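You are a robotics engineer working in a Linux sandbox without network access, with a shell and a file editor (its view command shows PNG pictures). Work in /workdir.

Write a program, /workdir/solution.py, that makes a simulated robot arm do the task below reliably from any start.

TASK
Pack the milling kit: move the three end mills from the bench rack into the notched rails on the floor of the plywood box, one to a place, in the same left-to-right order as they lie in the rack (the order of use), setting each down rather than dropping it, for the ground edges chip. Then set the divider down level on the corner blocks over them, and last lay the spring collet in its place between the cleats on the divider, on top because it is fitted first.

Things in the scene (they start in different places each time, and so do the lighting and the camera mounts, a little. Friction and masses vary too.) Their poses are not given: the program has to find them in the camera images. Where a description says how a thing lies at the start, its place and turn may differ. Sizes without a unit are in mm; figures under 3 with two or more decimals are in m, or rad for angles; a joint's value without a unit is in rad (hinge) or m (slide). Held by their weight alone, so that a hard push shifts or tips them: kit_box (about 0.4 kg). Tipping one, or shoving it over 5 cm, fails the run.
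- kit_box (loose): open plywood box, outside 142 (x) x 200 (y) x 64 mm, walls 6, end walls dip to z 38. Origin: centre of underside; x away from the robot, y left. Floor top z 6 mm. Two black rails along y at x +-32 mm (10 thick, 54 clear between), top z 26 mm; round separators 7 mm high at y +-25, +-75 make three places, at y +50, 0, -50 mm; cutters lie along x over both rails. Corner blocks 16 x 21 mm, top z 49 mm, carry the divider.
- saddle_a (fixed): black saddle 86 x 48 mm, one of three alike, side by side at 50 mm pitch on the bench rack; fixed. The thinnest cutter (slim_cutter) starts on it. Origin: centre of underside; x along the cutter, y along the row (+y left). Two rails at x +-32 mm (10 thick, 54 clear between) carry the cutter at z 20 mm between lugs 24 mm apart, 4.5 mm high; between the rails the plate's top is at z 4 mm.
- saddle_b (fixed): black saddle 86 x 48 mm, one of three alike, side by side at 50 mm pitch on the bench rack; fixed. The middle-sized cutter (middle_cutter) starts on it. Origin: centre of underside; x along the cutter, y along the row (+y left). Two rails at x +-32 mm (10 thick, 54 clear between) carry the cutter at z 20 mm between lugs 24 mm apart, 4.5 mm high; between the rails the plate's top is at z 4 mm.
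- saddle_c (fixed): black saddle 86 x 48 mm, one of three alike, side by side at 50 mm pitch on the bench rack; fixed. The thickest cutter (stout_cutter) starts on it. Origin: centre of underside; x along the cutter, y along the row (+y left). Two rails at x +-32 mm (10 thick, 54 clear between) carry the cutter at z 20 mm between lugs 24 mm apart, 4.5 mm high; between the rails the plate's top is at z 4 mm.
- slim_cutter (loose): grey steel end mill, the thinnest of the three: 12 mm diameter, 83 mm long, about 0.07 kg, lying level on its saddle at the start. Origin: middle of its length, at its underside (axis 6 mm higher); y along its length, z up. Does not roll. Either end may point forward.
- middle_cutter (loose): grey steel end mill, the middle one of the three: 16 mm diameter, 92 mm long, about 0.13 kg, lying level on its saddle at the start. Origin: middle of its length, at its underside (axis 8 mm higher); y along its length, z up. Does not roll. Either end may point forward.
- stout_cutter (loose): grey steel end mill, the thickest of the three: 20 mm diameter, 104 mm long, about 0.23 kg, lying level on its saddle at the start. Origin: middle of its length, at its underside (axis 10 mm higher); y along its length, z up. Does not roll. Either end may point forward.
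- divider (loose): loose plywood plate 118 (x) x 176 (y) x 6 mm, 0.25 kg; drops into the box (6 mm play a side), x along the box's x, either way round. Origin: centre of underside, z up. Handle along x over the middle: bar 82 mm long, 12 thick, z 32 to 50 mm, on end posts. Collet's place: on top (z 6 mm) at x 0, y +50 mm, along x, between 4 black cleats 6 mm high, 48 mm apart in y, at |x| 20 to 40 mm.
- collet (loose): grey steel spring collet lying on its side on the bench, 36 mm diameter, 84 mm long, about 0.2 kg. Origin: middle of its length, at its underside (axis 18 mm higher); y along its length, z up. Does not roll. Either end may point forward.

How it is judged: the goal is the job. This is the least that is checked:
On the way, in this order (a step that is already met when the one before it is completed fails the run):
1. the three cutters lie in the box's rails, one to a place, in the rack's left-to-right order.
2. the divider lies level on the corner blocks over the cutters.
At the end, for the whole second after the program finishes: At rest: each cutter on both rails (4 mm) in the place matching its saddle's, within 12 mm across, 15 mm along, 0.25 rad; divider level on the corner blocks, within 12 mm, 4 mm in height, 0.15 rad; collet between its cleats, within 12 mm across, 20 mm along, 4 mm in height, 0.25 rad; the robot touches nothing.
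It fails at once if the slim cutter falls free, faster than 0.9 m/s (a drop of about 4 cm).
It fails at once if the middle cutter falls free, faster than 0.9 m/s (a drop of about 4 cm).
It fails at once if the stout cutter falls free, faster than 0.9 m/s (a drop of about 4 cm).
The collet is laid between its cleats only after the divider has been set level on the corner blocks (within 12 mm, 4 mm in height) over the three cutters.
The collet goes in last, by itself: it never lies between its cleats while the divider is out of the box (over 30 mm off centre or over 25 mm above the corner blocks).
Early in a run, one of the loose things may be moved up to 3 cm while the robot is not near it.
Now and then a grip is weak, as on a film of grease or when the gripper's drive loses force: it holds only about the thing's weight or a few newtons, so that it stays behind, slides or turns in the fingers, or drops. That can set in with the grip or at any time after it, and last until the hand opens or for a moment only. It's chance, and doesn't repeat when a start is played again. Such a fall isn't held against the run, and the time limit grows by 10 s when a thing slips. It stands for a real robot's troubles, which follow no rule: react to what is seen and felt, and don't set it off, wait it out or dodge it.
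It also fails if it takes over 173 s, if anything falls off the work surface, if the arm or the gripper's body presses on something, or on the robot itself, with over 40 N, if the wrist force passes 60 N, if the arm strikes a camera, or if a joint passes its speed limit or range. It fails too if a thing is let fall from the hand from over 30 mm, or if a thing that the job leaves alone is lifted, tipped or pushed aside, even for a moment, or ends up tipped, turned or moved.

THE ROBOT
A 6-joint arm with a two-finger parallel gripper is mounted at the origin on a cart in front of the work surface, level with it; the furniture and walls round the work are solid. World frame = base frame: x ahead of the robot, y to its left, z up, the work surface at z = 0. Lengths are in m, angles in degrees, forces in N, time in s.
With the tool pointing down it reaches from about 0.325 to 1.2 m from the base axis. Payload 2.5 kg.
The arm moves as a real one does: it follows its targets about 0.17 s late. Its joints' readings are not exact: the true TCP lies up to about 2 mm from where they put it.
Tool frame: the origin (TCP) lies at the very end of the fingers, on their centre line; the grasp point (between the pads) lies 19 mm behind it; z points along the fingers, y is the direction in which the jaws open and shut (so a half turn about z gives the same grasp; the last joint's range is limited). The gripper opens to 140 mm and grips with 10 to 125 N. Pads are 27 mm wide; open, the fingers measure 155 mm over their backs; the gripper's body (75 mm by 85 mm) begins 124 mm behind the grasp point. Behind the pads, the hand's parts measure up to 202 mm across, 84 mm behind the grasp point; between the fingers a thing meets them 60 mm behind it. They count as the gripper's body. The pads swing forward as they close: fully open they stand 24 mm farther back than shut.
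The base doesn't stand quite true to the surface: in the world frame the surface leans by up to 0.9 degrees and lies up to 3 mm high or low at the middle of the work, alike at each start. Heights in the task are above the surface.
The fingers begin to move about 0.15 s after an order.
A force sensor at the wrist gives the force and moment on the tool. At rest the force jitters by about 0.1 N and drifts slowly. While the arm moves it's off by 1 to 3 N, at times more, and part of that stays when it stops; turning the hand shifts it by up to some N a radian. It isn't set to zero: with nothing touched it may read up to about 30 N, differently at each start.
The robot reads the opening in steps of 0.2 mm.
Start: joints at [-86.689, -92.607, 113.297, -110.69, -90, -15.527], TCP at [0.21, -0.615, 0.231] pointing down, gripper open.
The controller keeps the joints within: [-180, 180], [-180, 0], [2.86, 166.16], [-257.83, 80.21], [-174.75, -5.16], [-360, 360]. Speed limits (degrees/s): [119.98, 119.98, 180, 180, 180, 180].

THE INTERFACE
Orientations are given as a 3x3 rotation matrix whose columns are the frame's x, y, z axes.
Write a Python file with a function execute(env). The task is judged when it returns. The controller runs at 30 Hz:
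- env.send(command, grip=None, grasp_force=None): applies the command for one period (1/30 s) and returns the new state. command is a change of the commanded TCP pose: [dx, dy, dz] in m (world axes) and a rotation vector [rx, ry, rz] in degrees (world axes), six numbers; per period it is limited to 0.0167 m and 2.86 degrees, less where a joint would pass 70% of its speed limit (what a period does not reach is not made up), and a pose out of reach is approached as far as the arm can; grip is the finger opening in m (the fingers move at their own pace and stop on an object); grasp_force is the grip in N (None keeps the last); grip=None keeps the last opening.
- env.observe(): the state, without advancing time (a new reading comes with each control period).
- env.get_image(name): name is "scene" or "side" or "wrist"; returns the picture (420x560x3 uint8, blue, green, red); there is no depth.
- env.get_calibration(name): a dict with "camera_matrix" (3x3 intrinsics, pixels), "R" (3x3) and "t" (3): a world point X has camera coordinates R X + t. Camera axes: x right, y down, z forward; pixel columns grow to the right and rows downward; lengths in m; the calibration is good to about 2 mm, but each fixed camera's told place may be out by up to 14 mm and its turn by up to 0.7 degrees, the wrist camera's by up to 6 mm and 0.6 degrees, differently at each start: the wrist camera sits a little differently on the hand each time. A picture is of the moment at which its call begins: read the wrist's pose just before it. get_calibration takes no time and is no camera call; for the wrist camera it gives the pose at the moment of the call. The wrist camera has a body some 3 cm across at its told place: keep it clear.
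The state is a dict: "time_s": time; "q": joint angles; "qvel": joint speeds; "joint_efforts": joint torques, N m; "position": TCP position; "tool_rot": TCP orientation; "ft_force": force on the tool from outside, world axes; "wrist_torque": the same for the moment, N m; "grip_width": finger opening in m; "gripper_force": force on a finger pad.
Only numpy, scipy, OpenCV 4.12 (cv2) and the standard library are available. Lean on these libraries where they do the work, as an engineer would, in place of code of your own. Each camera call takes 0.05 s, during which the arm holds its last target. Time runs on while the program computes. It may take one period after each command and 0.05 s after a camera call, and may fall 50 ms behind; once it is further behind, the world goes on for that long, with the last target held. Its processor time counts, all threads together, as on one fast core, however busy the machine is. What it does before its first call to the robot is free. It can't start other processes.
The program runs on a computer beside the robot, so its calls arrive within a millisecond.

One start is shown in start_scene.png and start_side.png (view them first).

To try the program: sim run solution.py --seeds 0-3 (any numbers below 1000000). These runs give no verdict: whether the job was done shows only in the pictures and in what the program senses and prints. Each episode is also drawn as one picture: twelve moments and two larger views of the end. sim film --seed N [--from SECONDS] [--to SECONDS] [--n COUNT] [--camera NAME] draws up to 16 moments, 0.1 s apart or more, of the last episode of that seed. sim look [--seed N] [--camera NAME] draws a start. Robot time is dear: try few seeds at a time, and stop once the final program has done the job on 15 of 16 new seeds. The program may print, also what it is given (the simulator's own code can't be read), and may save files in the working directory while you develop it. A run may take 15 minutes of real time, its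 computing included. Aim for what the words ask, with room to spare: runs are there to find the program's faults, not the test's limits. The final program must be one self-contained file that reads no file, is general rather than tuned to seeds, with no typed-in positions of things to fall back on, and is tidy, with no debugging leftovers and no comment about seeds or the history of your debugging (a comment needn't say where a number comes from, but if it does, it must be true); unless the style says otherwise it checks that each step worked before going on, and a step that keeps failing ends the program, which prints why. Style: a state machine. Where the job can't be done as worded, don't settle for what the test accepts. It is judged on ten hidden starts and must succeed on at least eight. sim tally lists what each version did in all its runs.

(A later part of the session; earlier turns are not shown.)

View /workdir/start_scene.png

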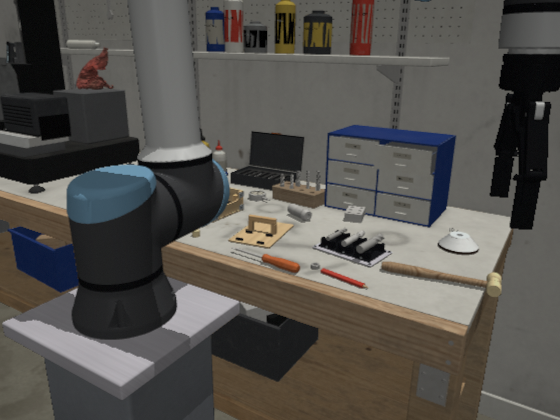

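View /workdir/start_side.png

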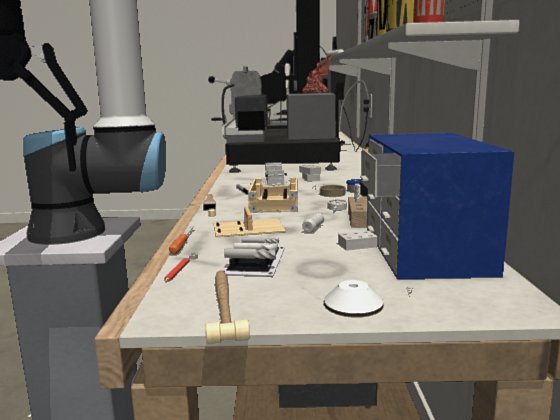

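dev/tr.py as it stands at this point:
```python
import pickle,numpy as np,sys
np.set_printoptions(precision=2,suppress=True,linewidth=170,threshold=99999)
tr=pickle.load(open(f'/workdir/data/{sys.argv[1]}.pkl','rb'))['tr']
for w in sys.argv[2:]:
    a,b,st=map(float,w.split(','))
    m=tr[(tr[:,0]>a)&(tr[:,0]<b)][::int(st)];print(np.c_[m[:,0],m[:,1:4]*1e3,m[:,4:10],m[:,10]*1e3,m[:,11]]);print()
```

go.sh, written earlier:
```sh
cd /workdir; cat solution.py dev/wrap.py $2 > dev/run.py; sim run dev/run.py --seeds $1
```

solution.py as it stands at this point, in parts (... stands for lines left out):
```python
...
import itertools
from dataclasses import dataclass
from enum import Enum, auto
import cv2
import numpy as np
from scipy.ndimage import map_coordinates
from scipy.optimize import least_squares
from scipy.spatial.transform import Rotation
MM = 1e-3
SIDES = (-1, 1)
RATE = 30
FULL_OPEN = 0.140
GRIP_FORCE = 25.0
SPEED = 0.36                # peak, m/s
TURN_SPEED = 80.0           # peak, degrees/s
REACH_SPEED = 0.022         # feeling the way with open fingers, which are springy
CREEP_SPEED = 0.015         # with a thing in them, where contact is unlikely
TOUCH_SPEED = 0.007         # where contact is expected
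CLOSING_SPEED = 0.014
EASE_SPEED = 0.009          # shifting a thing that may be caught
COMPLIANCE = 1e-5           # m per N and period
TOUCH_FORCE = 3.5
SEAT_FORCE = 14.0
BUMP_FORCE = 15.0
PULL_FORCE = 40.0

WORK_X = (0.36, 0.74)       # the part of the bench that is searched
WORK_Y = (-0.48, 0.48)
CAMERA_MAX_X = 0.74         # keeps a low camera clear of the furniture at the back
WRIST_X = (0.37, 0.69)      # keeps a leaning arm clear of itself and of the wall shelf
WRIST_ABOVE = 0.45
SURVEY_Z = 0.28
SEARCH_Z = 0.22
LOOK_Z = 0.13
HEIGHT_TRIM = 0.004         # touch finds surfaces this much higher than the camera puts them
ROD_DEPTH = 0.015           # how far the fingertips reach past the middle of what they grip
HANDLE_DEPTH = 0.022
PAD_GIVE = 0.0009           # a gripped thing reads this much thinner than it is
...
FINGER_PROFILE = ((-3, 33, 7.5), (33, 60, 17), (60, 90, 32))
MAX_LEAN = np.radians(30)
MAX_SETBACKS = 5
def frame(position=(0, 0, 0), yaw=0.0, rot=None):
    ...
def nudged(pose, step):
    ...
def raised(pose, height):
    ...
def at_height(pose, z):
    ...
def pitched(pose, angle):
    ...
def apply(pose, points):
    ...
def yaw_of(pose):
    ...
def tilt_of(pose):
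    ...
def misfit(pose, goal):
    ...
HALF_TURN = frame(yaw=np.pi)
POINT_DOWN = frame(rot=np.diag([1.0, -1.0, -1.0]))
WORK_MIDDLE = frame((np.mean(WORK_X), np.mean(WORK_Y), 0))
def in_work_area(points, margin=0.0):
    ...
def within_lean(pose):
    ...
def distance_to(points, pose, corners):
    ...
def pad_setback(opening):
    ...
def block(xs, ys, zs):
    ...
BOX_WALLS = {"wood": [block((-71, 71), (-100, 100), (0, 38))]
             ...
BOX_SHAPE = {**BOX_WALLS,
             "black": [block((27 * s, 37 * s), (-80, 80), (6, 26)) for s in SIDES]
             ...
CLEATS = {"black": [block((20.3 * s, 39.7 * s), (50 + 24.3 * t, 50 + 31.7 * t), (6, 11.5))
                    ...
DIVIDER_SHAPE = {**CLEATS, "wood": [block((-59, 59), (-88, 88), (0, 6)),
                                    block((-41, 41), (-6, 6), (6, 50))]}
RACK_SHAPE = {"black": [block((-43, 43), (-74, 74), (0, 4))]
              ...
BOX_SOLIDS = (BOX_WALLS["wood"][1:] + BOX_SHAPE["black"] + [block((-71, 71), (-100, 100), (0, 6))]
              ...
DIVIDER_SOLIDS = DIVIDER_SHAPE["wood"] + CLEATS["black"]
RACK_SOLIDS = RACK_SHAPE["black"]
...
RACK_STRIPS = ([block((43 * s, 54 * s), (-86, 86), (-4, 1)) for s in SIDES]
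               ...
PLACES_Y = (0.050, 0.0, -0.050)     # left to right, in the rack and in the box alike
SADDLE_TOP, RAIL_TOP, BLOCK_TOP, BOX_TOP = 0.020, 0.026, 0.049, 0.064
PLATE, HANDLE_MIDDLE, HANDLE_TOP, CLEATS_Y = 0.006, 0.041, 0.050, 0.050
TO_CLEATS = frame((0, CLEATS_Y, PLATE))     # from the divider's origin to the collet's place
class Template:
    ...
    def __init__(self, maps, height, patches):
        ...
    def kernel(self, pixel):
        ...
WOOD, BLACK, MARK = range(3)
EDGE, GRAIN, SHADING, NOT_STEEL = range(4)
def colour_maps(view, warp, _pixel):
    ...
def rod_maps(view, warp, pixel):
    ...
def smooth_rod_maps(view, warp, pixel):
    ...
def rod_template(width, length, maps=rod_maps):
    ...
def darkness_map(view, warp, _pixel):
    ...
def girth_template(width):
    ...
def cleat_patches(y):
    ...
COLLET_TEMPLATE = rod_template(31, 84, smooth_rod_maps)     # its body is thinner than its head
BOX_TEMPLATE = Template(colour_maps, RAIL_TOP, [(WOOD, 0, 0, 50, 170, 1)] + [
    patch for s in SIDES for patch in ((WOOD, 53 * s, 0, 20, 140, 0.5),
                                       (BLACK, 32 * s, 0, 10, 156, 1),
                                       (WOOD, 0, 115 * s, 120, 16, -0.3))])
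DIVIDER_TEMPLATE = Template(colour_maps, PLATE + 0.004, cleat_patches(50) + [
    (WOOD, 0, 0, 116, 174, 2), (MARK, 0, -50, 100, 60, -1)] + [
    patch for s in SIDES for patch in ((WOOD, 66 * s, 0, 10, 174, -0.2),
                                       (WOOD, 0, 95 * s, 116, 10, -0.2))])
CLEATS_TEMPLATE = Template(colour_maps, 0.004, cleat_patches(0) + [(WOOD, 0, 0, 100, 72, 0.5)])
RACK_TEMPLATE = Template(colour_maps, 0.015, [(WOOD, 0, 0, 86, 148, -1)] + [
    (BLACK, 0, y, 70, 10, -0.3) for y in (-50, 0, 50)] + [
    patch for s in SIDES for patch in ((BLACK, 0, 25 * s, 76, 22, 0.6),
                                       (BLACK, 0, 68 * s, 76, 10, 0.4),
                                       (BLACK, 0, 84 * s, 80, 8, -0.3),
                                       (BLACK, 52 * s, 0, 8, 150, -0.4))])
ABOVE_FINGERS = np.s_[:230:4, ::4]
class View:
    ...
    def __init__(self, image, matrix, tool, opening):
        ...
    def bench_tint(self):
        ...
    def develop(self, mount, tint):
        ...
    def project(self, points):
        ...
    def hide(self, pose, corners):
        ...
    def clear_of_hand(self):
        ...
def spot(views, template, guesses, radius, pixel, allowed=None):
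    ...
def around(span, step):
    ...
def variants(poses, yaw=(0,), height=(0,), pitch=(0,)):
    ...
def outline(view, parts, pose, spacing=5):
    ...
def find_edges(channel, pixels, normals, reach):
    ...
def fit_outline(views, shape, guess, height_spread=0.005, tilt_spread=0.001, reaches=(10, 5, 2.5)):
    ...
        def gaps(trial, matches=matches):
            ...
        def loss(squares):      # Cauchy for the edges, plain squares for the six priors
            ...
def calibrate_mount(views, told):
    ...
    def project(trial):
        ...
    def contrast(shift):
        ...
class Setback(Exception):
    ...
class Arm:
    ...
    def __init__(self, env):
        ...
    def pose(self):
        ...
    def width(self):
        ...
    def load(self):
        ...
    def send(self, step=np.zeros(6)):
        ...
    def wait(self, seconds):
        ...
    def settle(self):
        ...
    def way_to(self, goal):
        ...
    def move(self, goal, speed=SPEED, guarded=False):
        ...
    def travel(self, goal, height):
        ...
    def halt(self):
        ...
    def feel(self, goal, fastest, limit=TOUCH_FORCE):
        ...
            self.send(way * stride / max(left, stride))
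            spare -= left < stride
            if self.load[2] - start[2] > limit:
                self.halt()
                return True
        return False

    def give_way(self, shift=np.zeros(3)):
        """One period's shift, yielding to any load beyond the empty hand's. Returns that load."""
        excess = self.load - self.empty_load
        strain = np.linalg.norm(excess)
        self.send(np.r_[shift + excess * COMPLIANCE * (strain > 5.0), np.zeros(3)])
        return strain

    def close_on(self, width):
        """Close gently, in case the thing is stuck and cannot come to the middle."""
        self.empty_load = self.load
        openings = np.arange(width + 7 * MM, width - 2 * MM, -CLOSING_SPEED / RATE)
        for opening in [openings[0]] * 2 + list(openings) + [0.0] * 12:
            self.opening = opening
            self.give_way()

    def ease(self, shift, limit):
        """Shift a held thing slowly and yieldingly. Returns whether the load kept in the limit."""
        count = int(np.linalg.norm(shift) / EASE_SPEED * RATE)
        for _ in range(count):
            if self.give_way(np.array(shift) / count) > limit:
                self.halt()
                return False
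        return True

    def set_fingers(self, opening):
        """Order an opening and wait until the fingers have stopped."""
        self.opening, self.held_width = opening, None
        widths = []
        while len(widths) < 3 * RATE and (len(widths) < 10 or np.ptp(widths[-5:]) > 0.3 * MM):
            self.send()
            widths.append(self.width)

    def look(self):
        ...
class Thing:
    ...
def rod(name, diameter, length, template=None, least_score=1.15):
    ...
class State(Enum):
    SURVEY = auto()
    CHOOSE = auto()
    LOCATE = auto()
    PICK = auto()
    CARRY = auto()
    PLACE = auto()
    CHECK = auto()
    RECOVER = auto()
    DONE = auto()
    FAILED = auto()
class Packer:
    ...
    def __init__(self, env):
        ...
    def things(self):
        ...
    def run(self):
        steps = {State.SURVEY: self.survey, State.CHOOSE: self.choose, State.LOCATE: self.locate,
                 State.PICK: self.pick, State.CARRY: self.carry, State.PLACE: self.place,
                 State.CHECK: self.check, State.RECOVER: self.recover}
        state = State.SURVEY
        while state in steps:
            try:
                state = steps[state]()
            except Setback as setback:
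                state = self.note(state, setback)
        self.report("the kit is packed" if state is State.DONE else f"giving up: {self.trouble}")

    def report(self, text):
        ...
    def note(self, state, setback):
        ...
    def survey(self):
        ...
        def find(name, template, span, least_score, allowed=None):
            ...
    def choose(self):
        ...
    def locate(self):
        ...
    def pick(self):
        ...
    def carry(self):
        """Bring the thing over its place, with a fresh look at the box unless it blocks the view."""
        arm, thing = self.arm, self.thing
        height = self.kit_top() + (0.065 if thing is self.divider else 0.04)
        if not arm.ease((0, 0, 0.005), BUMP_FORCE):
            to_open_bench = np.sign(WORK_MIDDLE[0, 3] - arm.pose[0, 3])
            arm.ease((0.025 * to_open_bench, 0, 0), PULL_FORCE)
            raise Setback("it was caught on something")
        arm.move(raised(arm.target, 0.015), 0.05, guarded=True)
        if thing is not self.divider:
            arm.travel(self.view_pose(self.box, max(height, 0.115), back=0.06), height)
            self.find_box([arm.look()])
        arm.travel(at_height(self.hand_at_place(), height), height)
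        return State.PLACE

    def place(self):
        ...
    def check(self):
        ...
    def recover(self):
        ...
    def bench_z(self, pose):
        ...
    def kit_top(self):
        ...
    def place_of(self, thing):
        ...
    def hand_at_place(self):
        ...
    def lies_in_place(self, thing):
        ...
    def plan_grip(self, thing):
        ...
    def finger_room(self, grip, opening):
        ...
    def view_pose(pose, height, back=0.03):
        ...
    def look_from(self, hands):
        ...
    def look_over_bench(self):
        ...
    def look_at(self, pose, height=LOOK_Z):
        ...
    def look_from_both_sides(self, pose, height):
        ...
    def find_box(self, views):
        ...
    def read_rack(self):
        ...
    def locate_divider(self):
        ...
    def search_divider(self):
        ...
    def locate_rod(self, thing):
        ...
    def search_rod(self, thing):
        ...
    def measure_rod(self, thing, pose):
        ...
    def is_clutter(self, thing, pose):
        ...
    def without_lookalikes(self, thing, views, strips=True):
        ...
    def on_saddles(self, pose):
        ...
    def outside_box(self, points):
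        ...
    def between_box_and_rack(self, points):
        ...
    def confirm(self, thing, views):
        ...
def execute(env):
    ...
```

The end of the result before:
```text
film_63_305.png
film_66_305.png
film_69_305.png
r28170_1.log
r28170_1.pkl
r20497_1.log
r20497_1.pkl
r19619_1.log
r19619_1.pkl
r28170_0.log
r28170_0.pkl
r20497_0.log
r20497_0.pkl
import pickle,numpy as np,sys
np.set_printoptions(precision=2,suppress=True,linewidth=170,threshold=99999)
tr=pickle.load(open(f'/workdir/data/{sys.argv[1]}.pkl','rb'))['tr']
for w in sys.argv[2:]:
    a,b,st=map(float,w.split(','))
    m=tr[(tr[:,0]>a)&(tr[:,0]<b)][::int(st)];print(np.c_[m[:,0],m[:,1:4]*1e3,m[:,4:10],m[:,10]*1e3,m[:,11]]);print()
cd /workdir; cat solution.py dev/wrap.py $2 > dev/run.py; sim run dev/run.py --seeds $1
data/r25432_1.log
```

```bash
cd /workdir && cat data/r25432_1.log; grep -n "tr" dev/wrap.py | head; python3 dev/tr.py r28170_1 15.5,20,3
```

```text
   5.5 spot n11 r0.48 px5 -> 3.43 [460. 155.   0.] yaw 0.0 tilt 0.0
   5.5 spot n11 r0.48 px5 -> 1.32 [ 475. -195.    0.] yaw 0.0 tilt 0.0
   5.5 spot n46 r0.48 px5 -> 2.13 [641.6  10.5   0. ] yaw 84.0 tilt 0.0
   5.5 spot n25 r0.48 px2.5 -> 1.46 [484.1 -23.8  18. ] yaw 75.0 tilt 0.0
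   9.4 spot n7 r0.02 px2 -> 1.52 [ 471. -195.    0.] yaw 0.0 tilt 0.0
   9.4 fit -> 0.84 [ 472.3 -194.6    3.3] yaw -0.1 tilt 0.0
   9.4 spot n5 r0.006 px1 -> 0.82 [ 472.5 -145.6   29.3] yaw 1.9 tilt 0.0
   9.4 spot n5 r0.006 px1 -> 0.56 [ 466.3 -198.6   29.3] yaw -0.1 tilt 0.0
   9.4 spot n5 r0.006 px1 -> 0.87 [ 471.2 -244.6   29.3] yaw -0.1 tilt 0.0
   9.4 spot n5 r0.006 px1 -> 1.17 [ 467.4 -143.6   31.3] yaw -0.1 tilt 0.0
   9.4 spot n5 r0.006 px1 -> 0.60 [ 466.3 -195.8   31.3] yaw 1.9 tilt 0.0
   9.4 spot n5 r0.006 px1 -> 0.50 [ 474.2 -242.6   31.3] yaw -0.1 tilt 0.0
   9.4 spot n5 r0.006 px1 -> 0.69 [ 467.3 -143.    33.3] yaw 3.9 tilt 0.0
   9.4 spot n5 r0.006 px1 -> 0.92 [ 467.3 -194.6   33.3] yaw -0.1 tilt 0.0
   9.4 spot n5 r0.006 px1 -> 0.50 [ 471.2 -239.6   33.3] yaw -0.1 tilt 0.0
  11.0 spot n13 r0.05 px3 -> 2.47 [666.4  16.9   0. ] yaw 84.0 tilt 0.0
  11.0 fit -> 0.73 [668.7  18.3   5.7] yaw 85.0 tilt 0.0
  20.1 ** CARRY divider: it was caught on something
  23.7 ** CARRY divider: it was caught on something
  27.4 ** CARRY divider: it was caught on something
  31.0 ** CARRY divider: it was caught on something
  34.6 ** CARRY divider: it was caught on something
  34.6 ** the kit is packed
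12:    def __init__(s,e): s.e=e;s.tr=[];s.im=[];s.t=0
14:        r=s.e.send(c,g,f);s.t=r['time_s'];s.tr.append([r['time_s'],*r['position'],*r['ft_force'],*r['wrist_torque'],r['grip_width'],r['gripper_force'],g,f,c[2]]);return r
25:    try: P.run()
29:        pickle.dump(dict(tr=np.array(_E.tr,float),im=_E.im,box=P.box,rack=P.rack,mount=P.arm.mount),open(f'/workdir/data/r{k}.pkl','wb'));open(f'/workdir/data/r{k}.log','w').write('\n'.join(LOG)+'\n');print('log r'+k)
[[ 15.52 660.76 -33.68  26.05  -9.11  -8.66  13.5   -0.15   0.37   0.14  35.95   0.  ]
 [ 15.62 660.8  -33.69  25.41  -9.38  -8.88  13.54  -0.15   0.38   0.14  35.95   0.  ]
 [ 15.72 660.77 -33.68  24.76  -9.36  -9.03  13.48  -0.15   0.38   0.14  35.95   0.  ]
 [ 15.82 660.79 -33.72  24.53  -9.41  -8.95  13.38  -0.15   0.38   0.13  35.95   0.  ]
 [ 15.92 660.77 -33.69  24.52  -9.49  -8.9   13.27  -0.14   0.37   0.14  35.95   0.  ]
 [ 16.02 660.73 -33.67  25.2   -9.1   -8.84  13.39  -0.14   0.37   0.14  35.95   0.  ]
 [ 16.12 660.83 -33.72  26.16  -9.46  -8.51  13.76  -0.14   0.37   0.13  35.95   0.  ]
 [ 16.22 660.84 -33.72  26.58  -9.5   -8.77  13.55  -0.14   0.38   0.14  26.11   0.  ]
 [ 16.32 661.92 -33.57  26.99  11.61  -5.54  -2.4    0.84  -6.47   0.16  18.55  10.54]
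 [ 16.42 662.44 -33.41  26.95  14.02  -4.76  -3.66   1.19  -7.26   0.15  17.18  11.78]
 [ 16.52 662.99 -33.34  26.61  12.76  -4.37  -1.26   1.32  -6.76   0.15  15.8   11.02]
 [ 16.62 663.54 -33.28  26.21   9.77  -4.35   2.61   1.24  -5.8    0.16  14.43   9.55]
 [ 16.72 664.12 -33.18  25.87   7.13  -4.9    5.57   1.12  -5.     0.17  12.82   8.31]
 [ 16.82 664.32 -33.17  25.42  -1.91  -6.87  11.62   0.45  -1.8    0.14  11.91  19.48]
 [ 16.92 664.22 -33.17  25.    -8.24  -8.6   15.84  -0.12   0.32   0.13  11.45  24.25]
 [ 17.02 664.32 -33.14  24.86  -8.85  -8.81  16.14  -0.18   0.5    0.12  11.45  25.62]
 [ 17.12 664.26 -33.16  24.74  -9.25  -9.62  15.66  -0.36   0.67   0.13  11.45  25.29]
 [ 17.22 664.21 -33.14  24.7   -8.94  -9.46  14.95  -0.41   0.55   0.12  11.45  25.09]
 [ 17.32 664.06 -33.2   24.81  -2.73  -8.37  12.03  -0.01  -1.52   0.12  11.68  20.86]
 [ 17.42 663.73 -33.15  25.15   1.74  -7.26  12.03   0.36  -3.16   0.13  11.68  20.14]
 [ 17.52 663.36 -33.16  25.51   6.6   -6.81  12.07   0.59  -4.7    0.14  11.68  19.18]
 [ 17.62 662.75 -33.19  25.62   6.14  -7.37  12.     0.56  -4.31   0.2   11.22  27.2 ]
 [ 17.72 660.66 -32.85  24.93  -1.32 -10.56   4.68  -0.77  -1.82   0.63  11.22  26.88]
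 [ 17.82 658.55 -32.77  24.12 -10.69  -8.44  10.85  -0.15   0.9    0.17  10.99  24.31]
 [ 17.92 657.51 -32.81  24.12  -9.95  -9.06  10.74  -0.24   0.64   0.13  10.99  24.32]
 [ 18.02 656.4  -32.83  24.14  -9.18  -8.89  11.1   -0.14   0.35   0.13  10.99  24.32]
 [ 18.12 655.16 -32.82  24.09  -9.02  -8.85  11.1   -0.15   0.36   0.15  10.99  24.32]
 [ 18.22 653.86 -32.81  23.99  -9.68  -9.08  11.56  -0.14   0.36   0.14  10.99  24.32]
 [ 18.32 652.58 -32.81  23.91  -9.47  -8.56  10.9   -0.14   0.36   0.13  10.99  24.32]
 [ 18.42 651.35 -32.83  23.89  -9.34  -8.66  11.2   -0.15   0.36   0.14  10.99  24.32]
 [ 18.52 650.06 -32.81  23.81  -9.3   -8.71  11.27  -0.13   0.34   0.15  10.99  24.32]
 [ 18.62 648.81 -32.83  23.77  -8.94  -9.06  10.77  -0.14   0.35   0.14  10.99  24.32]
 [ 18.72 647.53 -32.82  23.66  -9.27  -9.17  10.96  -0.13   0.35   0.13  10.99  24.32]
 [ 18.82 646.29 -32.81  23.59  -9.48  -8.89  11.19  -0.13   0.35   0.13  10.99  24.32]
 [ 18.92 645.02 -32.82  23.53  -9.57  -8.99  11.21  -0.14   0.35   0.14  10.99  24.32]
 [ 19.02 643.75 -32.84  23.47  -9.3   -9.07  11.09  -0.14   0.35   0.14  10.99  24.32]
 [ 19.12 642.45 -32.82  23.35  -9.6   -9.39  11.29  -0.12   0.35   0.14  10.99  24.32]
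 [ 19.22 641.19 -32.85  23.31  -9.34  -8.97  11.15  -0.13   0.36   0.14  10.99  24.32]
 [ 19.32 639.95 -32.86  23.26  -9.43  -8.62  11.05  -0.14   0.35   0.14  10.99  24.32]
 [ 19.42 638.71 -32.87  23.2   -9.29  -9.06  11.05  -0.14   0.35   0.13  10.99  24.32]
 [ 19.52 637.48 -32.83  23.14  -9.41  -8.45  11.05  -0.15   0.35   0.14  10.99  24.32]]
```

```bash
cd /workdir && cat data/r28170_1.log | tail -4; cat data/r28170_0.log | tail -30; python3 dev/tr.py r28170_0 0,0.1,1
```

View /workdir/pics/film_63_305.png

```text
  10.0 spot n5 r0.006 px1 -> 0.44 [ 481.8 -192.9   34.2] yaw 0.5 tilt 0.0
  11.4 spot n13 r0.05 px3 -> 3.03 [660.5 -34.9   0. ] yaw 96.0 tilt 0.0
  11.4 fit -> 0.78 [660.8 -33.7   7.7] yaw 98.4 tilt 0.0
  19.6 ** the kit is packed

[[   0.03  209.88 -615.2   231.22   -9.28   -8.95   13.39   -0.19    0.35    0.1   139.92    0.  ]
 [   0.07  209.91 -615.17  231.21   -9.27   -8.93   13.35   -0.2     0.36    0.09  139.92    0.  ]]
```

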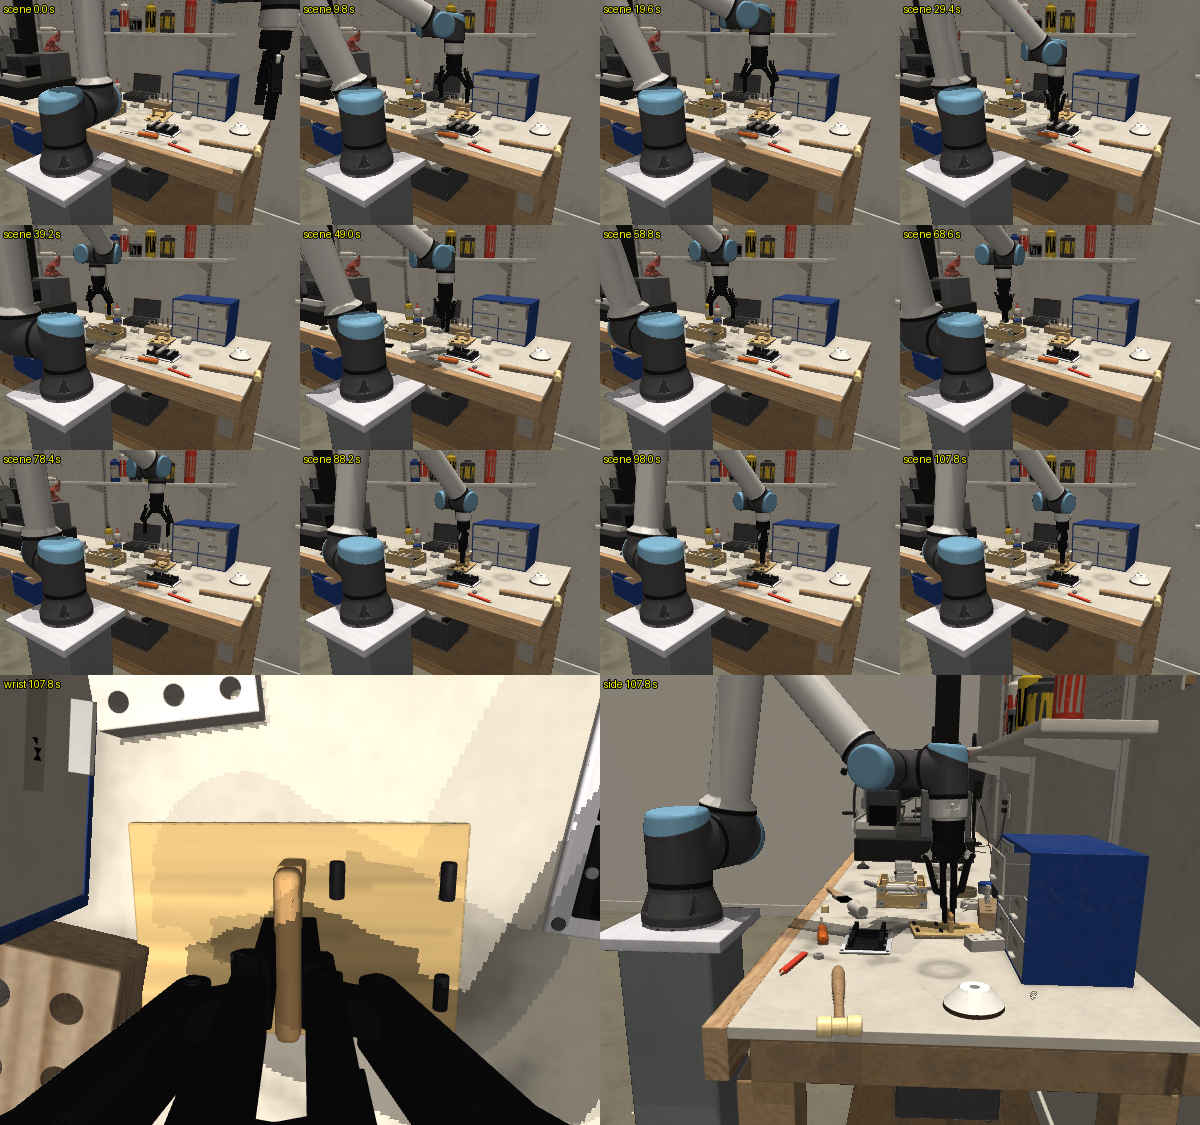

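```bash
cd /workdir && cat > dev/h3.py <<'E'

def hook(P,env):
    P.choose=lambda:(setattr(P,'thing',P.divider),State.LOCATE)[1]
    P.place=lambda:State.DONE
    P.divider.setbacks=3
E
bash dev/go.sh 305 dev/h3.py; k=$(ls -t data/*.log|head -1|xargs basename -s .log); python3 dev/tr.py $k 16.8,24,4
```

```text
seed 305: ran (28.98 s, 1.77 s of it while the program computed)
  peaks (forces smoothed over 0.04 s; joint_speed as a share of its limit): {'wrist_N': 28.94, 'joint_speed': 0.42}
  printed:
      20.2 s  CARRY divider: it was caught on something
      23.9 s  CARRY divider: it was caught on something
      27.7 s  CARRY divider: it was caught on something
      27.7 s  giving up: CARRY divider: it was caught on something
    log r28170_2
seed 305 drawn, picture: /workdir/pics/film_70_305.png
1 run
[[ 16.82 664.17 -33.18  24.77 -11.63  -9.65  18.04  -0.5    1.5    0.11  11.45  24.27]
 [ 16.95 664.22 -33.15  25.15  -5.46  -9.76  11.02  -0.5   -0.6    0.11  11.45  25.23]
 [ 17.08 664.54 -33.07  26.19   3.45  -9.39   0.94  -0.39  -3.45   0.14  11.45  27.78]
 [ 17.22 664.93 -33.02  26.86   4.27  -8.45  -0.78  -0.12  -3.73   0.14  11.45  29.75]
 [ 17.35 664.84 -33.03  26.47  -0.24  -8.6    3.92  -0.12  -2.25   0.14  11.45  28.72]
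 [ 17.48 664.83 -33.03  26.38  -1.27  -8.9    4.74  -0.18  -1.89   0.13  11.45  28.38]
 [ 17.62 664.69 -33.1   26.29   1.71  -8.87   3.17  -0.2   -2.89   0.13  11.45  28.43]
 [ 17.75 664.57 -33.1   26.24   7.62  -8.34   0.32  -0.04  -4.9    0.15  11.45  28.72]
 [ 17.88 664.36 -33.11  26.05  11.4   -7.85  -0.66   0.1   -6.22   0.14  11.45  28.67]
 [ 18.02 664.15 -33.17  25.7   12.57  -7.93   0.31   0.12  -6.64   0.13  11.45  28.14]
 [ 18.15 663.94 -33.15  25.31  12.48  -8.02   2.31   0.08  -6.64   0.15  11.45  27.43]
 [ 18.28 663.76 -33.2   24.97  12.41  -8.14   3.97   0.03  -6.66   0.15  11.45  26.79]
 [ 18.42 663.62 -33.24  24.7   12.85  -8.27   5.16   0.03  -6.85   0.13  11.45  26.31]
 [ 18.55 663.45 -33.23  24.43  13.87  -8.38   5.63   0.02  -7.18   0.14  11.45  25.96]
 [ 18.68 663.33 -33.25  24.23  14.62  -8.43   6.29   0.04  -7.47   0.14  11.45  25.68]
 [ 18.82 663.19 -33.27  24.    15.17  -8.43   7.13   0.03  -7.71   0.13  11.45  25.4 ]
 [ 18.95 663.11 -33.29  23.85  15.68  -8.48   7.68   0.04  -7.89   0.14  11.45  25.15]
 [ 19.08 663.02 -33.28  23.71  16.35  -8.64   8.37   0.03  -8.07   0.14  11.45  24.94]
 [ 19.22 662.91 -33.29  23.55  16.    -8.48   9.55   0.06  -7.96   0.13  11.45  24.72]
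 [ 19.35 662.85 -33.3   23.42  17.11  -8.49   9.47   0.02  -8.36   0.14  11.45  24.54]
 [ 19.48 662.77 -33.32  23.32  17.4   -8.47   9.72   0.01  -8.47   0.12  11.45  24.36]
 [ 19.62 662.7  -33.33  23.22  17.65  -8.51  10.16  -0.    -8.58   0.14  11.45  24.26]
 [ 19.75 662.63 -33.33  23.13  17.95  -8.72  10.56  -0.05  -8.67   0.13  11.45  24.27]
 [ 19.88 662.59 -33.37  23.04  18.2   -8.56  10.83  -0.04  -8.78   0.13  11.45  24.27]
 [ 20.02 662.56 -33.32  22.98  18.7   -8.67  11.13  -0.04  -8.88   0.13  11.45  24.27]
 [ 20.15 662.5  -33.33  22.91  18.79  -8.64  11.35  -0.07  -8.93   0.12  11.45  24.27]
 [ 20.28 662.53 -33.34  22.88  17.11  -8.48  11.33   0.05  -8.4    0.12  11.45  24.26]
 [ 20.42 663.23 -33.39  23.41   1.19  -6.42  15.55   0.71  -2.93   0.11  11.45  25.01]
 [ 20.55 663.43 -33.38  23.57  -2.23  -6.08  17.25   0.83  -1.63   0.11  11.45  25.4 ]
 [ 20.68 663.47 -33.34  23.76  -0.92  -6.25  14.33   0.77  -2.08   0.11  11.45  25.76]
 [ 20.82 663.75 -33.21  24.56   4.61  -6.81   5.43   0.56  -3.86   0.13  11.45  27.54]
 [ 20.95 664.21 -33.16  25.31   3.92  -7.37   4.14   0.35  -3.57   0.12  11.45  29.34]
 [ 21.08 664.2  -33.15  25.05  -1.7   -7.82   8.98   0.22  -1.63   0.11  11.45  28.79]
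 [ 21.22 664.22 -33.15  24.99  -2.92  -7.9   10.07   0.17  -1.2    0.11  11.45  28.59]
 [ 21.35 664.11 -33.22  24.99   0.98  -8.35   7.4    0.05  -2.55   0.12  11.45  28.81]
 [ 21.48 664.02 -33.23  25.13   8.95  -7.98   2.73   0.11  -5.2    0.13  11.45  29.6 ]
 [ 21.62 663.89 -33.24  25.06  13.61  -7.82   0.56   0.2   -6.84   0.11  11.45  30.  ]
 [ 21.75 663.71 -33.25  24.8   14.64  -7.79   1.54   0.21  -7.18   0.12  11.45  29.67]
 [ 21.88 663.57 -33.26  24.44  13.81  -7.85   4.3    0.15  -6.95   0.13  11.45  28.96]
 [ 22.02 663.45 -33.28  24.18  13.25  -8.15   6.08   0.09  -6.85   0.12  11.45  28.32]
 [ 22.15 663.27 -33.33  23.9   13.84  -8.35   6.99   0.05  -7.08   0.12  11.45  27.9 ]
 [ 22.28 663.18 -33.31  23.78  14.98  -8.42   7.32   0.05  -7.44   0.12  11.45  27.64]
 [ 22.42 663.08 -33.33  23.59  15.84  -8.33   7.59   0.06  -7.76   0.13  11.45  27.44]
 [ 22.55 663.   -33.33  23.45  16.33  -8.42   8.37   0.06  -7.94   0.13  11.45  27.22]
 [ 22.68 662.91 -33.31  23.31  16.75  -8.54   9.08   0.05  -8.07   0.14  11.45  27.01]
 [ 22.82 662.83 -33.34  23.18  16.97  -8.3    9.51   0.05  -8.21   0.13  11.45  26.82]
 [ 22.95 662.76 -33.36  23.05  17.48  -8.35   9.94   0.04  -8.35   0.13  11.45  26.67]
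 [ 23.08 662.69 -33.36  22.95  17.87  -8.59  10.29   0.03  -8.49   0.12  11.45  26.56]
 [ 23.22 662.65 -33.36  22.88  18.2   -8.58  10.75   0.01  -8.6    0.12  11.45  26.47]
 [ 23.35 662.63 -33.35  22.82  18.58  -8.67  11.09  -0.01  -8.71   0.12  11.45  26.39]
 [ 23.48 662.6  -33.38  22.79  18.81  -8.57  11.28  -0.01  -8.79   0.12  11.45  26.33]
 [ 23.62 662.58 -33.37  22.71  19.09  -8.74  11.55  -0.03  -8.87   0.13  11.45  26.26]
 [ 23.75 662.53 -33.39  22.66  19.14  -8.61  11.91  -0.03  -8.93   0.12  11.45  26.21]
 [ 23.88 662.5  -33.4   22.62  19.4   -8.76  12.01  -0.05  -8.99   0.12  11.45  26.17]]
```

```bash
cd /workdir && cat > dev/h4.py <<'E'

def hook(P,env):
    P.choose=lambda:(setattr(P,'thing',P.divider),State.LOCATE)[1]
    def carry():
        a=P.arm;x0=a.pose[:3,3].copy()
        print(a.ease((0,0,0.005),BUMP_FORCE))
        def drive(F,sec,yawrate=lambda t:0,name=''):
            pk=0
            for i in range(int(sec*30)):
                t=i/30;ex=a.load-a.empty_load;pk=max(pk,np.linalg.norm(ex))
                a.send(np.r_[(np.array(F(t))+ex)*1e-5,0,0,yawrate(t)/30])
                if a.pose[0,3]<x0[0]-.015: break
            print(a.state['time_s'],name,np.round((a.pose[:3,3]-x0)*1e3,1),'yaw %.1f'%np.degrees(yaw_of(a.pose)),np.round(a.load-a.empty_load),'peak %.0f'%pk,a.width)
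        drive(lambda t:(0,0,-8),1,name='down')
        drive(lambda t:(-42,0,0),2.5,name='pull42')
        drive(lambda t:(-35,0,-15),2,name='pull+down')
        drive(lambda t:(-35,0,15),2,name='pull+up')
        for k in range(1):
          for sgn in (1,-1): drive(lambda t:(-32,28*sgn,0),1.3,lambda t:-sgn*.06,name='rock%d'%sgn)
        return State.DONE
    P.carry=carry
E
bash dev/go.sh 305 dev/h4.py
```

```text
seed 305: ran (28.72 s, 1.64 s of it while the program computed)
  peaks (forces smoothed over 0.04 s; joint_speed as a share of its limit): {'wrist_N': 50.12, 'joint_speed': 0.42}
  printed:
    False
    18.325 down [ 0. -0.  0.] yaw -81.6 [-2. -0.  4.] peak 12 0.01145
    20.825 pull42 [-2.5 -0.3 -2.7] yaw -81.6 [40.  0. -2.] peak 41 0.01145
    22.825 pull+down [-2.9 -0.3 -3.8] yaw -81.6 [34.  0. 14.] peak 40 0.011221
    24.825 pull+up [-1.5 -0.  -0.9] yaw -81.6 [ 38.  -0. -12.] peak 50 0.011221
    26.125 rock1 [-1.7  0.9 -1.4] yaw -85.5 [ 30. -28.  -3.] peak 41 0.01145
    27.425 rock-1 [-10.6  -6.2  -4.6] yaw -82.1 [ 0.  0. -1.] peak 41 0.010992
      27.4 s  the kit is packed
    log r28170_3
seed 305 drawn, picture: /workdir/pics/film_71_305.png
1 run
```

```bash
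cd /workdir && cp solution.py dev/sol_before_rock.py && python3 - <<'E'
s=open('solution.py').read()
def rep(a,b):
    global s
    assert s.count(a)==1,a
    s=s.replace(a,b)
rep("""EASE_SPEED = 0.009          # shifting a thing that may be caught
""","""EASE_SPEED = 0.0125         # shifting a thing that may be caught: stalls at about 42 N
""")
rep("PULL_FORCE = 40.0","PULL_FORCE = 46.0")
rep('''    def give_way(self, shift=np.zeros(3)):
        """One period's shift, yielding to any load beyond the empty hand's. Returns that load."""''',
'''    def give_way(self, step=np.zeros(6)):
        """One period's step, yielding to any load beyond the empty hand's. Returns that load."""''')
rep("self.send(np.r_[shift + excess * COMPLIANCE * (strain > 5.0), np.zeros(3)])",
    "self.send(step + np.r_[excess * COMPLIANCE * (strain > 5.0), np.zeros(3)])")
rep('''    def ease(self, shift, limit):
        """Shift a held thing slowly and yieldingly. Returns whether the load kept in the limit."""
        count = int(np.linalg.norm(shift) / EASE_SPEED * RATE)
        for _ in range(count):
            if self.give_way(np.array(shift) / count) > limit:
                self.halt()
                return False
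        return True
''','''    def ease(self, shift, limit, turn=0.0):
        """Shift a held thing slowly and yieldingly. Returns whether the load kept in the limit."""
        count = int(np.linalg.norm(shift) / EASE_SPEED * RATE)
        for _ in range(count):
            if self.give_way(np.r_[shift, 0, 0, turn] / count) > limit:
                self.halt()
                return False
        return True

    def work_loose(self, way):
        """Draw a caught thing along x (way is +1 or -1), rocking it, and then ease the load off."""
        start = self.pose[0, 3]
        for side in 4 * SIDES:
            self.ease((0.012 * way, 0.0105 * side, 0), PULL_FORCE, 0.08 * side * way)
            if abs(self.pose[0, 3] - start) > 0.012:
                break
        for _ in range(RATE):
            self.give_way()
''')
rep('''        if not arm.ease((0, 0, 0.005), BUMP_FORCE):
            to_open_bench = np.sign(WORK_MIDDLE[0, 3] - arm.pose[0, 3])
            arm.ease((0.025 * to_open_bench, 0, 0), PULL_FORCE)
            raise Setback("it was caught on something")
''','''        if not arm.ease((0, 0, 0.006), BUMP_FORCE):
            if thing is self.divider and self.outside_box(arm.pose[:3, 3]):
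                arm.work_loose(np.sign(WORK_MIDDLE[0, 3] - arm.pose[0, 3]))
            arm.held_width = None       # it may have shifted in the fingers: take it anew
            raise Setback("it was caught on something")
''')
open('solution.py','w').write(s)
E
sed -i 's/divider.setbacks=3/divider.setbacks=4/' dev/h3.py; bash dev/go.sh 305 dev/h3.py;  bash dev/go.sh 109 dev/h3.py
```

```text
seed 305: ran (58.02 s, 2.4 s of it while the program computed)
  peaks (forces smoothed over 0.04 s; joint_speed as a share of its limit): {'wrist_N': 43.15, 'joint_speed': 0.43}
  printed:
      28.5 s  CARRY divider: it was caught on something
      56.7 s  CARRY divider: it was caught on something
      56.7 s  giving up: CARRY divider: it was caught on something
    log r28170_4
seed 305 drawn, picture: /workdir/pics/film_72_305.png
1 run
seed 109: ran (58.41 s, 3.06 s of it while the program computed)
  peaks (forces smoothed over 0.04 s; joint_speed as a share of its limit): {'wrist_N': 43.75, 'joint_speed': 0.48}
  printed:
      29.4 s  CARRY divider: it was caught on something
      57.1 s  CARRY divider: it was caught on something
      57.1 s  giving up: CARRY divider: it was caught on something
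    log r25432_3
seed 109 drawn, picture: /workdir/pics/film_73_109.png
1 run
```

```bash
cd /workdir && tail -12 data/r28170_4.log; python3 dev/tr.py r28170_4 17,29,8; python3 dev/tr.py r28170_3 24.5,27.5,3
```

```text
   9.6 spot n5 r0.006 px1 -> 0.44 [ 481.8 -192.9   34.2] yaw 0.5 tilt 0.0
  10.9 spot n13 r0.05 px3 -> 3.03 [660.5 -34.9   0. ] yaw 96.0 tilt 0.0
  10.9 fit -> 0.78 [660.8 -33.7   7.7] yaw 98.4 tilt 0.0
  28.5 ** CARRY divider: it was caught on something
  31.9 spot n183 r0.13 px3 -> 2.93 [663.5 -36.4   7.7] yaw 96.0 tilt 0.0
  34.3 spot n60 r0.03 px2 -> 1.74 [613.8 -41.6  21.7] yaw 96.0 tilt 0.0
  34.3 spot n441 r0.008 px2 -> 1.88 [613.8 -41.6  17.7] yaw 100.0 tilt 10.0
  34.3 fit -> 0.97 [661.8 -33.4   6.5] yaw 98.4 tilt 4.9
  36.7 fit -> 0.82 [ 5.419e+02  2.948e+02 -2.000e-01] yaw 1.3 tilt 0.0
  36.7 ** DBG divider misfit [ 112.4  330.9   42.4 1446.6] tilt 0.09
  56.7 ** CARRY divider: it was caught on something
  56.7 ** giving up: CARRY divider: it was caught on something
[[ 17.02 664.78 -33.05  26.92   9.51  -8.72  -6.34  -0.24  -5.49   0.15  11.45  29.79]
 [ 17.29 664.88 -32.96  26.58   0.09  -8.76   3.39  -0.18  -2.31   0.15  11.45  28.92]
 [ 17.56 664.62 -33.31  26.32   6.4   -0.97   0.42   2.43  -4.43   0.01  11.45  28.9 ]
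 [ 17.82 663.98 -33.75  25.54  14.59  12.58  -1.63   7.06  -7.38  -0.29  11.45  29.85]
 [ 18.09 663.48 -34.05  24.6   14.12  16.83   3.44   8.69  -7.23  -0.5   11.45  31.88]
 [ 18.36 663.11 -34.22  23.92  15.12  18.45   5.58   9.23  -7.6   -0.68  11.45  36.24]
 [ 18.62 662.84 -34.4   23.52  17.08  18.61   6.62   9.3   -8.17  -0.86  11.45  42.01]
 [ 18.89 662.85 -33.69  23.49  16.04  -3.77   7.94   1.7   -7.97  -0.84  11.45  41.26]
 [ 19.16 662.99 -33.08  23.72  15.82 -26.06   9.1   -5.73  -7.81  -0.63  11.45  35.56]
 [ 19.43 662.96 -32.82  23.75  17.56 -33.41   8.93  -8.36  -8.5   -0.42  11.45  30.5 ]
 [ 19.69 662.81 -32.65  23.56  18.97 -34.83   9.13  -8.85  -8.91  -0.25  11.45  26.75]
 [ 19.96 662.65 -32.73  23.31  19.18 -32.87  10.23  -8.18  -8.95   0.    11.45  24.74]
 [ 20.23 662.3  -33.5   22.75  22.17  -5.66  11.7    1.11 -10.01  -0.12  11.45  25.02]
 [ 20.49 661.98 -34.1   22.27  22.94  11.32  13.3    6.8  -10.26  -0.28  11.45  27.85]
 [ 20.76 661.85 -34.34  22.07  22.85  17.15  13.59   8.73 -10.32  -0.49  11.45  32.9 ]
 [ 21.02 661.82 -34.44  22.04  22.9   18.01  14.     9.1  -10.23  -0.73  11.45  38.99]
 [ 21.29 661.87 -34.15  22.1   22.58  10.92  13.21   6.65 -10.13  -0.93  11.45  43.69]
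 [ 21.56 662.16 -33.34  22.53  20.47 -17.91  12.1   -3.22  -9.28  -0.78  11.45  38.44]
 [ 21.82 662.36 -32.92  22.85  19.27 -31.77  12.36  -7.92  -9.07  -0.56  11.45  32.58]
 [ 22.09 662.36 -32.79  22.9   20.54 -35.61  11.47  -9.2   -9.52  -0.34  11.45  27.86]
 [ 22.36 662.31 -32.68  22.84  21.51 -35.59  11.66  -9.13  -9.71  -0.13  11.45  24.67]
 [ 22.62 662.12 -33.15  22.55  22.24 -20.29  13.2   -3.97 -10.06  -0.01  11.45  24.32]
 [ 22.89 661.84 -33.94  22.07  23.85   5.52  14.83   4.79 -10.71  -0.22  11.45  26.25]
 [ 23.16 661.69 -34.25  21.86  24.5   15.38  14.68   8.01 -10.83  -0.39  11.45  30.6 ]
 [ 23.43 661.78 -34.38  21.99  24.23  17.91  15.68   8.91 -10.62  -0.61  11.45  36.62]
 [ 23.69 661.81 -34.42  22.08  24.36  18.69  14.7    9.09 -10.66  -0.89  11.45  43.22]
 [ 23.96 662.04 -33.7   22.4   22.08  -4.78  13.38   1.16  -9.98  -0.91  11.45  42.39]
 [ 24.23 662.36 -33.05  22.9   20.08 -26.89  13.34  -6.33  -9.23  -0.71  11.45  36.43]
 [ 24.49 662.46 -32.83  23.11  20.72 -34.28  12.8   -8.87  -9.47  -0.47  11.45  31.31]
 [ 24.76 662.46 -32.7   23.16  21.82 -35.69  12.42  -9.3   -9.78  -0.26  11.45  27.51]
 [ 25.02 662.4  -32.72  23.09  21.76 -33.69  12.84  -8.58  -9.8   -0.02  11.45  25.54]
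 [ 25.29 662.15 -33.52  22.66  24.29  -5.77  13.85   1.   -10.66  -0.11  11.45  25.95]
 [ 25.56 661.86 -34.07  22.21  24.7   11.01  14.69   6.53 -10.91  -0.3   11.45  28.89]
 [ 25.82 661.82 -34.31  22.13  23.86  16.8   14.81   8.58 -10.67  -0.51  11.45  33.81]
 [ 26.09 661.86 -34.39  22.16  23.58  17.96  14.85   8.91 -10.54  -0.74  11.45  39.84]
 [ 26.36 661.92 -34.13  22.25  23.45  10.6   13.83   6.5  -10.36  -0.94  11.45  44.52]
 [ 26.62 662.27 -33.36  22.74  20.85 -18.27  13.16  -3.31  -9.4   -0.8   11.45  39.39]
 [ 26.89 662.45 -32.91  23.09  20.09 -31.63  12.85  -7.92  -9.24  -0.58  11.45  33.78]
 [ 27.16 662.51 -32.74  23.21  21.2  -35.43  12.13  -9.24  -9.61  -0.33  11.45  29.27]
 [ 27.43 662.5  -32.63  23.17  21.8  -35.26  12.27  -9.09  -9.85  -0.15  11.45  26.33]
 [ 27.69 662.57 -32.91  22.83   9.81 -29.49  21.5   -7.1   -5.81   0.1   11.45  24.55]
 [ 27.96 662.64 -33.23  22.49  -1.77 -17.39  27.73  -3.11  -1.86   0.13  11.22  24.26]
 [ 28.23 662.86 -33.38  23.01  -0.12 -11.58  22.18  -1.19  -2.35   0.15  11.22  24.87]
 [ 28.49 663.13 -33.37  23.45  -2.01  -9.72  20.65  -0.6   -1.71   0.17  11.22  25.5 ]
 [ 28.76 663.56 -33.41  23.92  -9.17  -6.99  21.81   0.37   0.82   0.15  11.45  26.5 ]]

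[[ 24.52 662.52 -33.15  23.6   29.03  -9.09   2.23  -0.31 -12.07   0.12  11.22  28.62]
 [ 24.62 662.55 -33.17  23.69  28.94  -9.25   2.    -0.3  -11.98   0.12  11.22  28.73]
 [ 24.73 662.59 -33.13  23.75  28.67  -9.12   1.73  -0.3  -11.91   0.13  11.22  28.84]
 [ 24.82 662.63 -33.13  23.8   28.42  -8.95   1.46  -0.27 -11.84   0.13  11.22  28.95]
 [ 24.93 662.69 -33.09  23.84  27.4  -10.12   2.07  -0.64 -11.48   0.13  11.22  28.94]
 [ 25.02 662.68 -32.95  23.72  23.32 -14.94   5.71  -2.31 -10.16   0.21  11.22  28.48]
 [ 25.12 662.69 -32.81  23.56  19.12 -21.21   9.67  -4.38  -8.74   0.32  11.22  28.11]
 [ 25.23 662.71 -32.69  23.47  16.34 -26.59  11.58  -6.14  -7.92   0.45  11.22  28.28]
 [ 25.32 662.71 -32.59  23.44  16.86 -29.19  11.86  -6.98  -7.95   0.53  11.22  29.1 ]
 [ 25.43 662.67 -32.5   23.46  17.67 -32.3   11.09  -8.08  -8.18   0.65  11.22  30.4 ]
 [ 25.52 662.62 -32.41  23.45  18.8  -33.99  10.7   -8.61  -8.6    0.74  11.22  31.98]
 [ 25.62 662.65 -32.34  23.51  19.89 -33.65   9.86  -8.57  -9.02   0.76  11.22  33.62]
 [ 25.73 662.63 -32.3   23.5   20.4  -34.91  10.2   -8.91  -9.14   0.86  11.22  35.43]
 [ 25.82 662.54 -32.26  23.43  20.25 -35.6   10.22  -9.1   -9.2    0.96  11.45  37.32]
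 [ 25.93 662.53 -32.26  23.39  20.3  -35.93  10.63  -9.24  -9.2    1.05  11.45  39.31]
 [ 26.02 662.49 -32.26  23.31  20.5  -36.28  11.    -9.35  -9.21   1.15  11.45  41.43]
 [ 26.12 662.44 -32.23  23.24  20.71 -36.25  10.95  -9.43  -9.25   1.26  11.45  43.66]
 [ 26.23 662.41 -32.38  23.2   21.08 -34.69  11.34  -8.87  -9.33   1.35  11.45  45.6 ]
 [ 26.32 662.33 -32.66  23.07  21.98 -24.76  12.12  -5.54  -9.71   1.36  11.45  45.32]
 [ 26.43 662.22 -32.99  22.85  22.92 -12.53  12.82  -1.43 -10.21   1.31  11.45  43.51]
 [ 26.52 662.14 -33.3   22.67  24.06  -1.61  13.02   2.16 -10.6    1.24  11.45  41.19]
 [ 26.62 662.02 -33.5   22.47  24.91   6.13  13.37   4.84 -10.85   1.16  11.45  38.79]
 [ 26.73 661.91 -33.67  22.31  24.82  11.66  13.69   6.66 -10.92   1.08  11.22  36.48]
 [ 26.82 660.28 -35.03  21.5    6.91  -6.36  13.04   0.71  -4.83   0.75  11.22  29.96]
 [ 26.93 657.98 -35.46  20.22  -8.93  -8.25  12.14  -0.13   0.12   0.15  10.99  24.55]
 [ 27.02 657.06 -36.09  19.93 -11.95  -8.73  14.75  -0.05   1.16   0.21  10.99  24.87]
 [ 27.12 656.23 -36.8   19.89 -11.28  -8.49  14.16   0.05   0.77   0.24  10.99  24.82]
 [ 27.23 655.42 -37.67  19.99  -9.27  -8.44  12.55  -0.03   0.08   0.16  10.99  24.64]
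 [ 27.32 654.5  -38.54  20.03  -8.75  -8.94  12.67  -0.08   0.08   0.14  10.99  24.61]
 [ 27.43 653.52 -39.37  20.03  -9.01  -8.5   12.54  -0.09   0.08   0.13  10.99  24.61]]
```

```bash
cd /workdir && sed -i 's/for side in 4 \* SIDES:/for side in 2 * (1, -1, -1, 1):/' solution.py && bash dev/go.sh 305 dev/h3.py;  bash dev/go.sh 109 dev/h3.py
```

```text
seed 305: ran (58.2 s, 2.65 s of it while the program computed)
  peaks (forces smoothed over 0.04 s; joint_speed as a share of its limit): {'wrist_N': 42.65, 'joint_speed': 0.43}
  printed:
      28.7 s  CARRY divider: it was caught on something
      56.9 s  CARRY divider: it was caught on something
      56.9 s  giving up: CARRY divider: it was caught on something
    log r28170_5
seed 305 drawn, picture: /workdir/pics/film_74_305.png
1 run
seed 109: ran (47.67 s, 2.72 s of it while the program computed)
  peaks (forces smoothed over 0.04 s; joint_speed as a share of its limit): {'wrist_N': 43.95, 'joint_speed': 0.48}
  printed:
      29.1 s  CARRY divider: it was caught on something
      46.4 s  CARRY divider: it slipped out of the fingers
      46.4 s  giving up: CARRY divider: it slipped out of the fingers
    log r25432_4
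seed 109 drawn, picture: /workdir/pics/film_75_109.png
1 run
```

```bash
cd /workdir && python3 - <<'E'
s=open('solution.py').read()
def rep(a,b):
    global s
    assert s.count(a)==1,a
    s=s.replace(a,b)
a=s.index("    def work_loose"); b=s.index("    def set_fingers")
s=s[:a]+'''    def work_loose(self, way):
        """Draw a caught thing along x (way is +1 or -1), rocking it. Returns whether it came."""
        start, loose = self.pose[0, 3], False
        for aside, up in 2 * ((0, -1), (0, 1), (1, 0), (-1, 0), (-1, 0), (1, 0)):
            self.ease((0.012 * way, 0.0105 * aside, 0.005 * up), PULL_FORCE, 0.08 * aside * way)
            loose = abs(self.pose[0, 3] - start) > 0.010
            if loose:
                break
        for _ in range(RATE):       # let the load die away
            self.give_way()
        return loose

'''+s[b:]
rep('''            if thing is self.divider and self.outside_box(arm.pose[:3, 3]):
                arm.work_loose(np.sign(WORK_MIDDLE[0, 3] - arm.pose[0, 3]))
            arm.held_width = None       # it may have shifted in the fingers: take it anew
            raise Setback("it was caught on something")
''','''            jammed = (thing is self.divider and self.outside_box(arm.pose[:3, 3])
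                      and not arm.work_loose(np.sign(WORK_MIDDLE[0, 3] - arm.pose[0, 3])))
            arm.held_width = None       # it may have shifted in the fingers: let go of it
            if not jammed:
                raise Setback("it was caught on something")
            self.recover()
            self.trouble = "the divider is jammed, and freeing it would overload the wrist"
            return State.FAILED
''')
open('solution.py','w').write(s)
E
bash dev/go.sh 305 dev/h3.py
```

```text
seed 305: ran (35.56 s, 2.51 s of it while the program computed)
  peaks (forces smoothed over 0.04 s; joint_speed as a share of its limit): {'wrist_N': 50.63, 'joint_speed': 0.42}
  printed:
      34.3 s  giving up: the divider is jammed, and freeing it would overload the wrist
    log r28170_6
seed 305 drawn, picture: /workdir/pics/film_76_305.png
1 run
```

```bash
cd /workdir && cp dev/sol_before_rock.py solution.py && python3 - <<'E'
s=open('solution.py').read()
def rep(a,b):
    global s
    assert s.count(a)==1,a
    s=s.replace(a,b)
rep("""EASE_SPEED = 0.009          # shifting a thing that may be caught
""","""EASE_SPEED = 0.009          # shifting a thing that may be caught; stalls at 30 N
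""")
rep('''            to_open_bench = np.sign(WORK_MIDDLE[0, 3] - arm.pose[0, 3])
            arm.ease((0.025 * to_open_bench, 0, 0), PULL_FORCE)
''','''            if thing is self.divider and self.outside_box(arm.pose[:3, 3]):
                # A corner may be under something: try to draw it out towards the open bench.
                way = np.sign(WORK_MIDDLE[0, 3] - arm.pose[0, 3])
                arm.ease((0.025 * way, 0, 0), PULL_FORCE)
            else:
                arm.held_width = None       # let go: the fingers may hold more than the thing
''')
rep('''        self.report("the kit is packed" if state is State.DONE else f"giving up: {self.trouble}")
''','''        self.report("the kit is packed" if state is State.DONE else f"giving up: {self.trouble}")
''')
open('solution.py','w').write(s)
E
awk 'length>101' solution.py; python3 -m pyflakes solution.py 2>&1 | head; grep -n -i "seed\|dbg\|debug" solution.py; md5sum solution.py; sim run solution.py --seeds 400-403
```

```text
bb3196e4602df8faeaa43da293d93df3  solution.py
seed 400: ran (105.74 s, 2.61 s of it while the program computed)
  peaks (forces smoothed over 0.04 s; joint_speed as a share of its limit): {'wrist_N': 19.94, 'joint_speed': 0.43}
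  printed:
      28.0 s  stout cutter is packed
      47.1 s  slim cutter is packed
      66.9 s  middle cutter is packed
      83.4 s  divider is packed
     104.4 s  collet is packed
     104.4 s  the kit is packed
seed 401: ran (104.17 s, 2.27 s of it while the program computed)
  peaks (forces smoothed over 0.04 s; joint_speed as a share of its limit): {'wrist_N': 11.49, 'joint_speed': 0.49}
  printed:
      26.1 s  stout cutter is packed
      44.9 s  middle cutter is packed
      64.7 s  slim cutter is packed
      81.9 s  divider is packed
     102.8 s  collet is packed
     102.8 s  the kit is packed
seed 402: ran (105.74 s, 2.34 s of it while the program computed)
  peaks (forces smoothed over 0.04 s; joint_speed as a share of its limit): {'wrist_N': 24.42, 'joint_speed': 0.59}
  printed:
      27.9 s  slim cutter is packed
      47.0 s  middle cutter is packed
      66.3 s  stout cutter is packed
      83.2 s  divider is packed
     104.4 s  collet is packed
     104.4 s  the kit is packed
seed 403: ran (121.82 s, 3.17 s of it while the program computed)
  peaks (forces smoothed over 0.04 s; joint_speed as a share of its limit): {'wrist_N': 12.28, 'joint_speed': 0.43}
  printed:
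      27.4 s  slim cutter is packed
      36.3 s  CARRY stout cutter: it slipped out of the fingers
      61.0 s  stout cutter is packed
      81.2 s  middle cutter is packed
      98.8 s  divider is packed
     120.5 s  collet is packed
     120.5 s  the kit is packed
seed 400 drawn, picture: /workdir/pics/film_80_400.png
seed 401 drawn, picture: /workdir/pics/film_80_401.png
seed 402 drawn, picture: /workdir/pics/film_80_402.png
seed 403 drawn, picture: /workdir/pics/film_80_403.png
4 run
```

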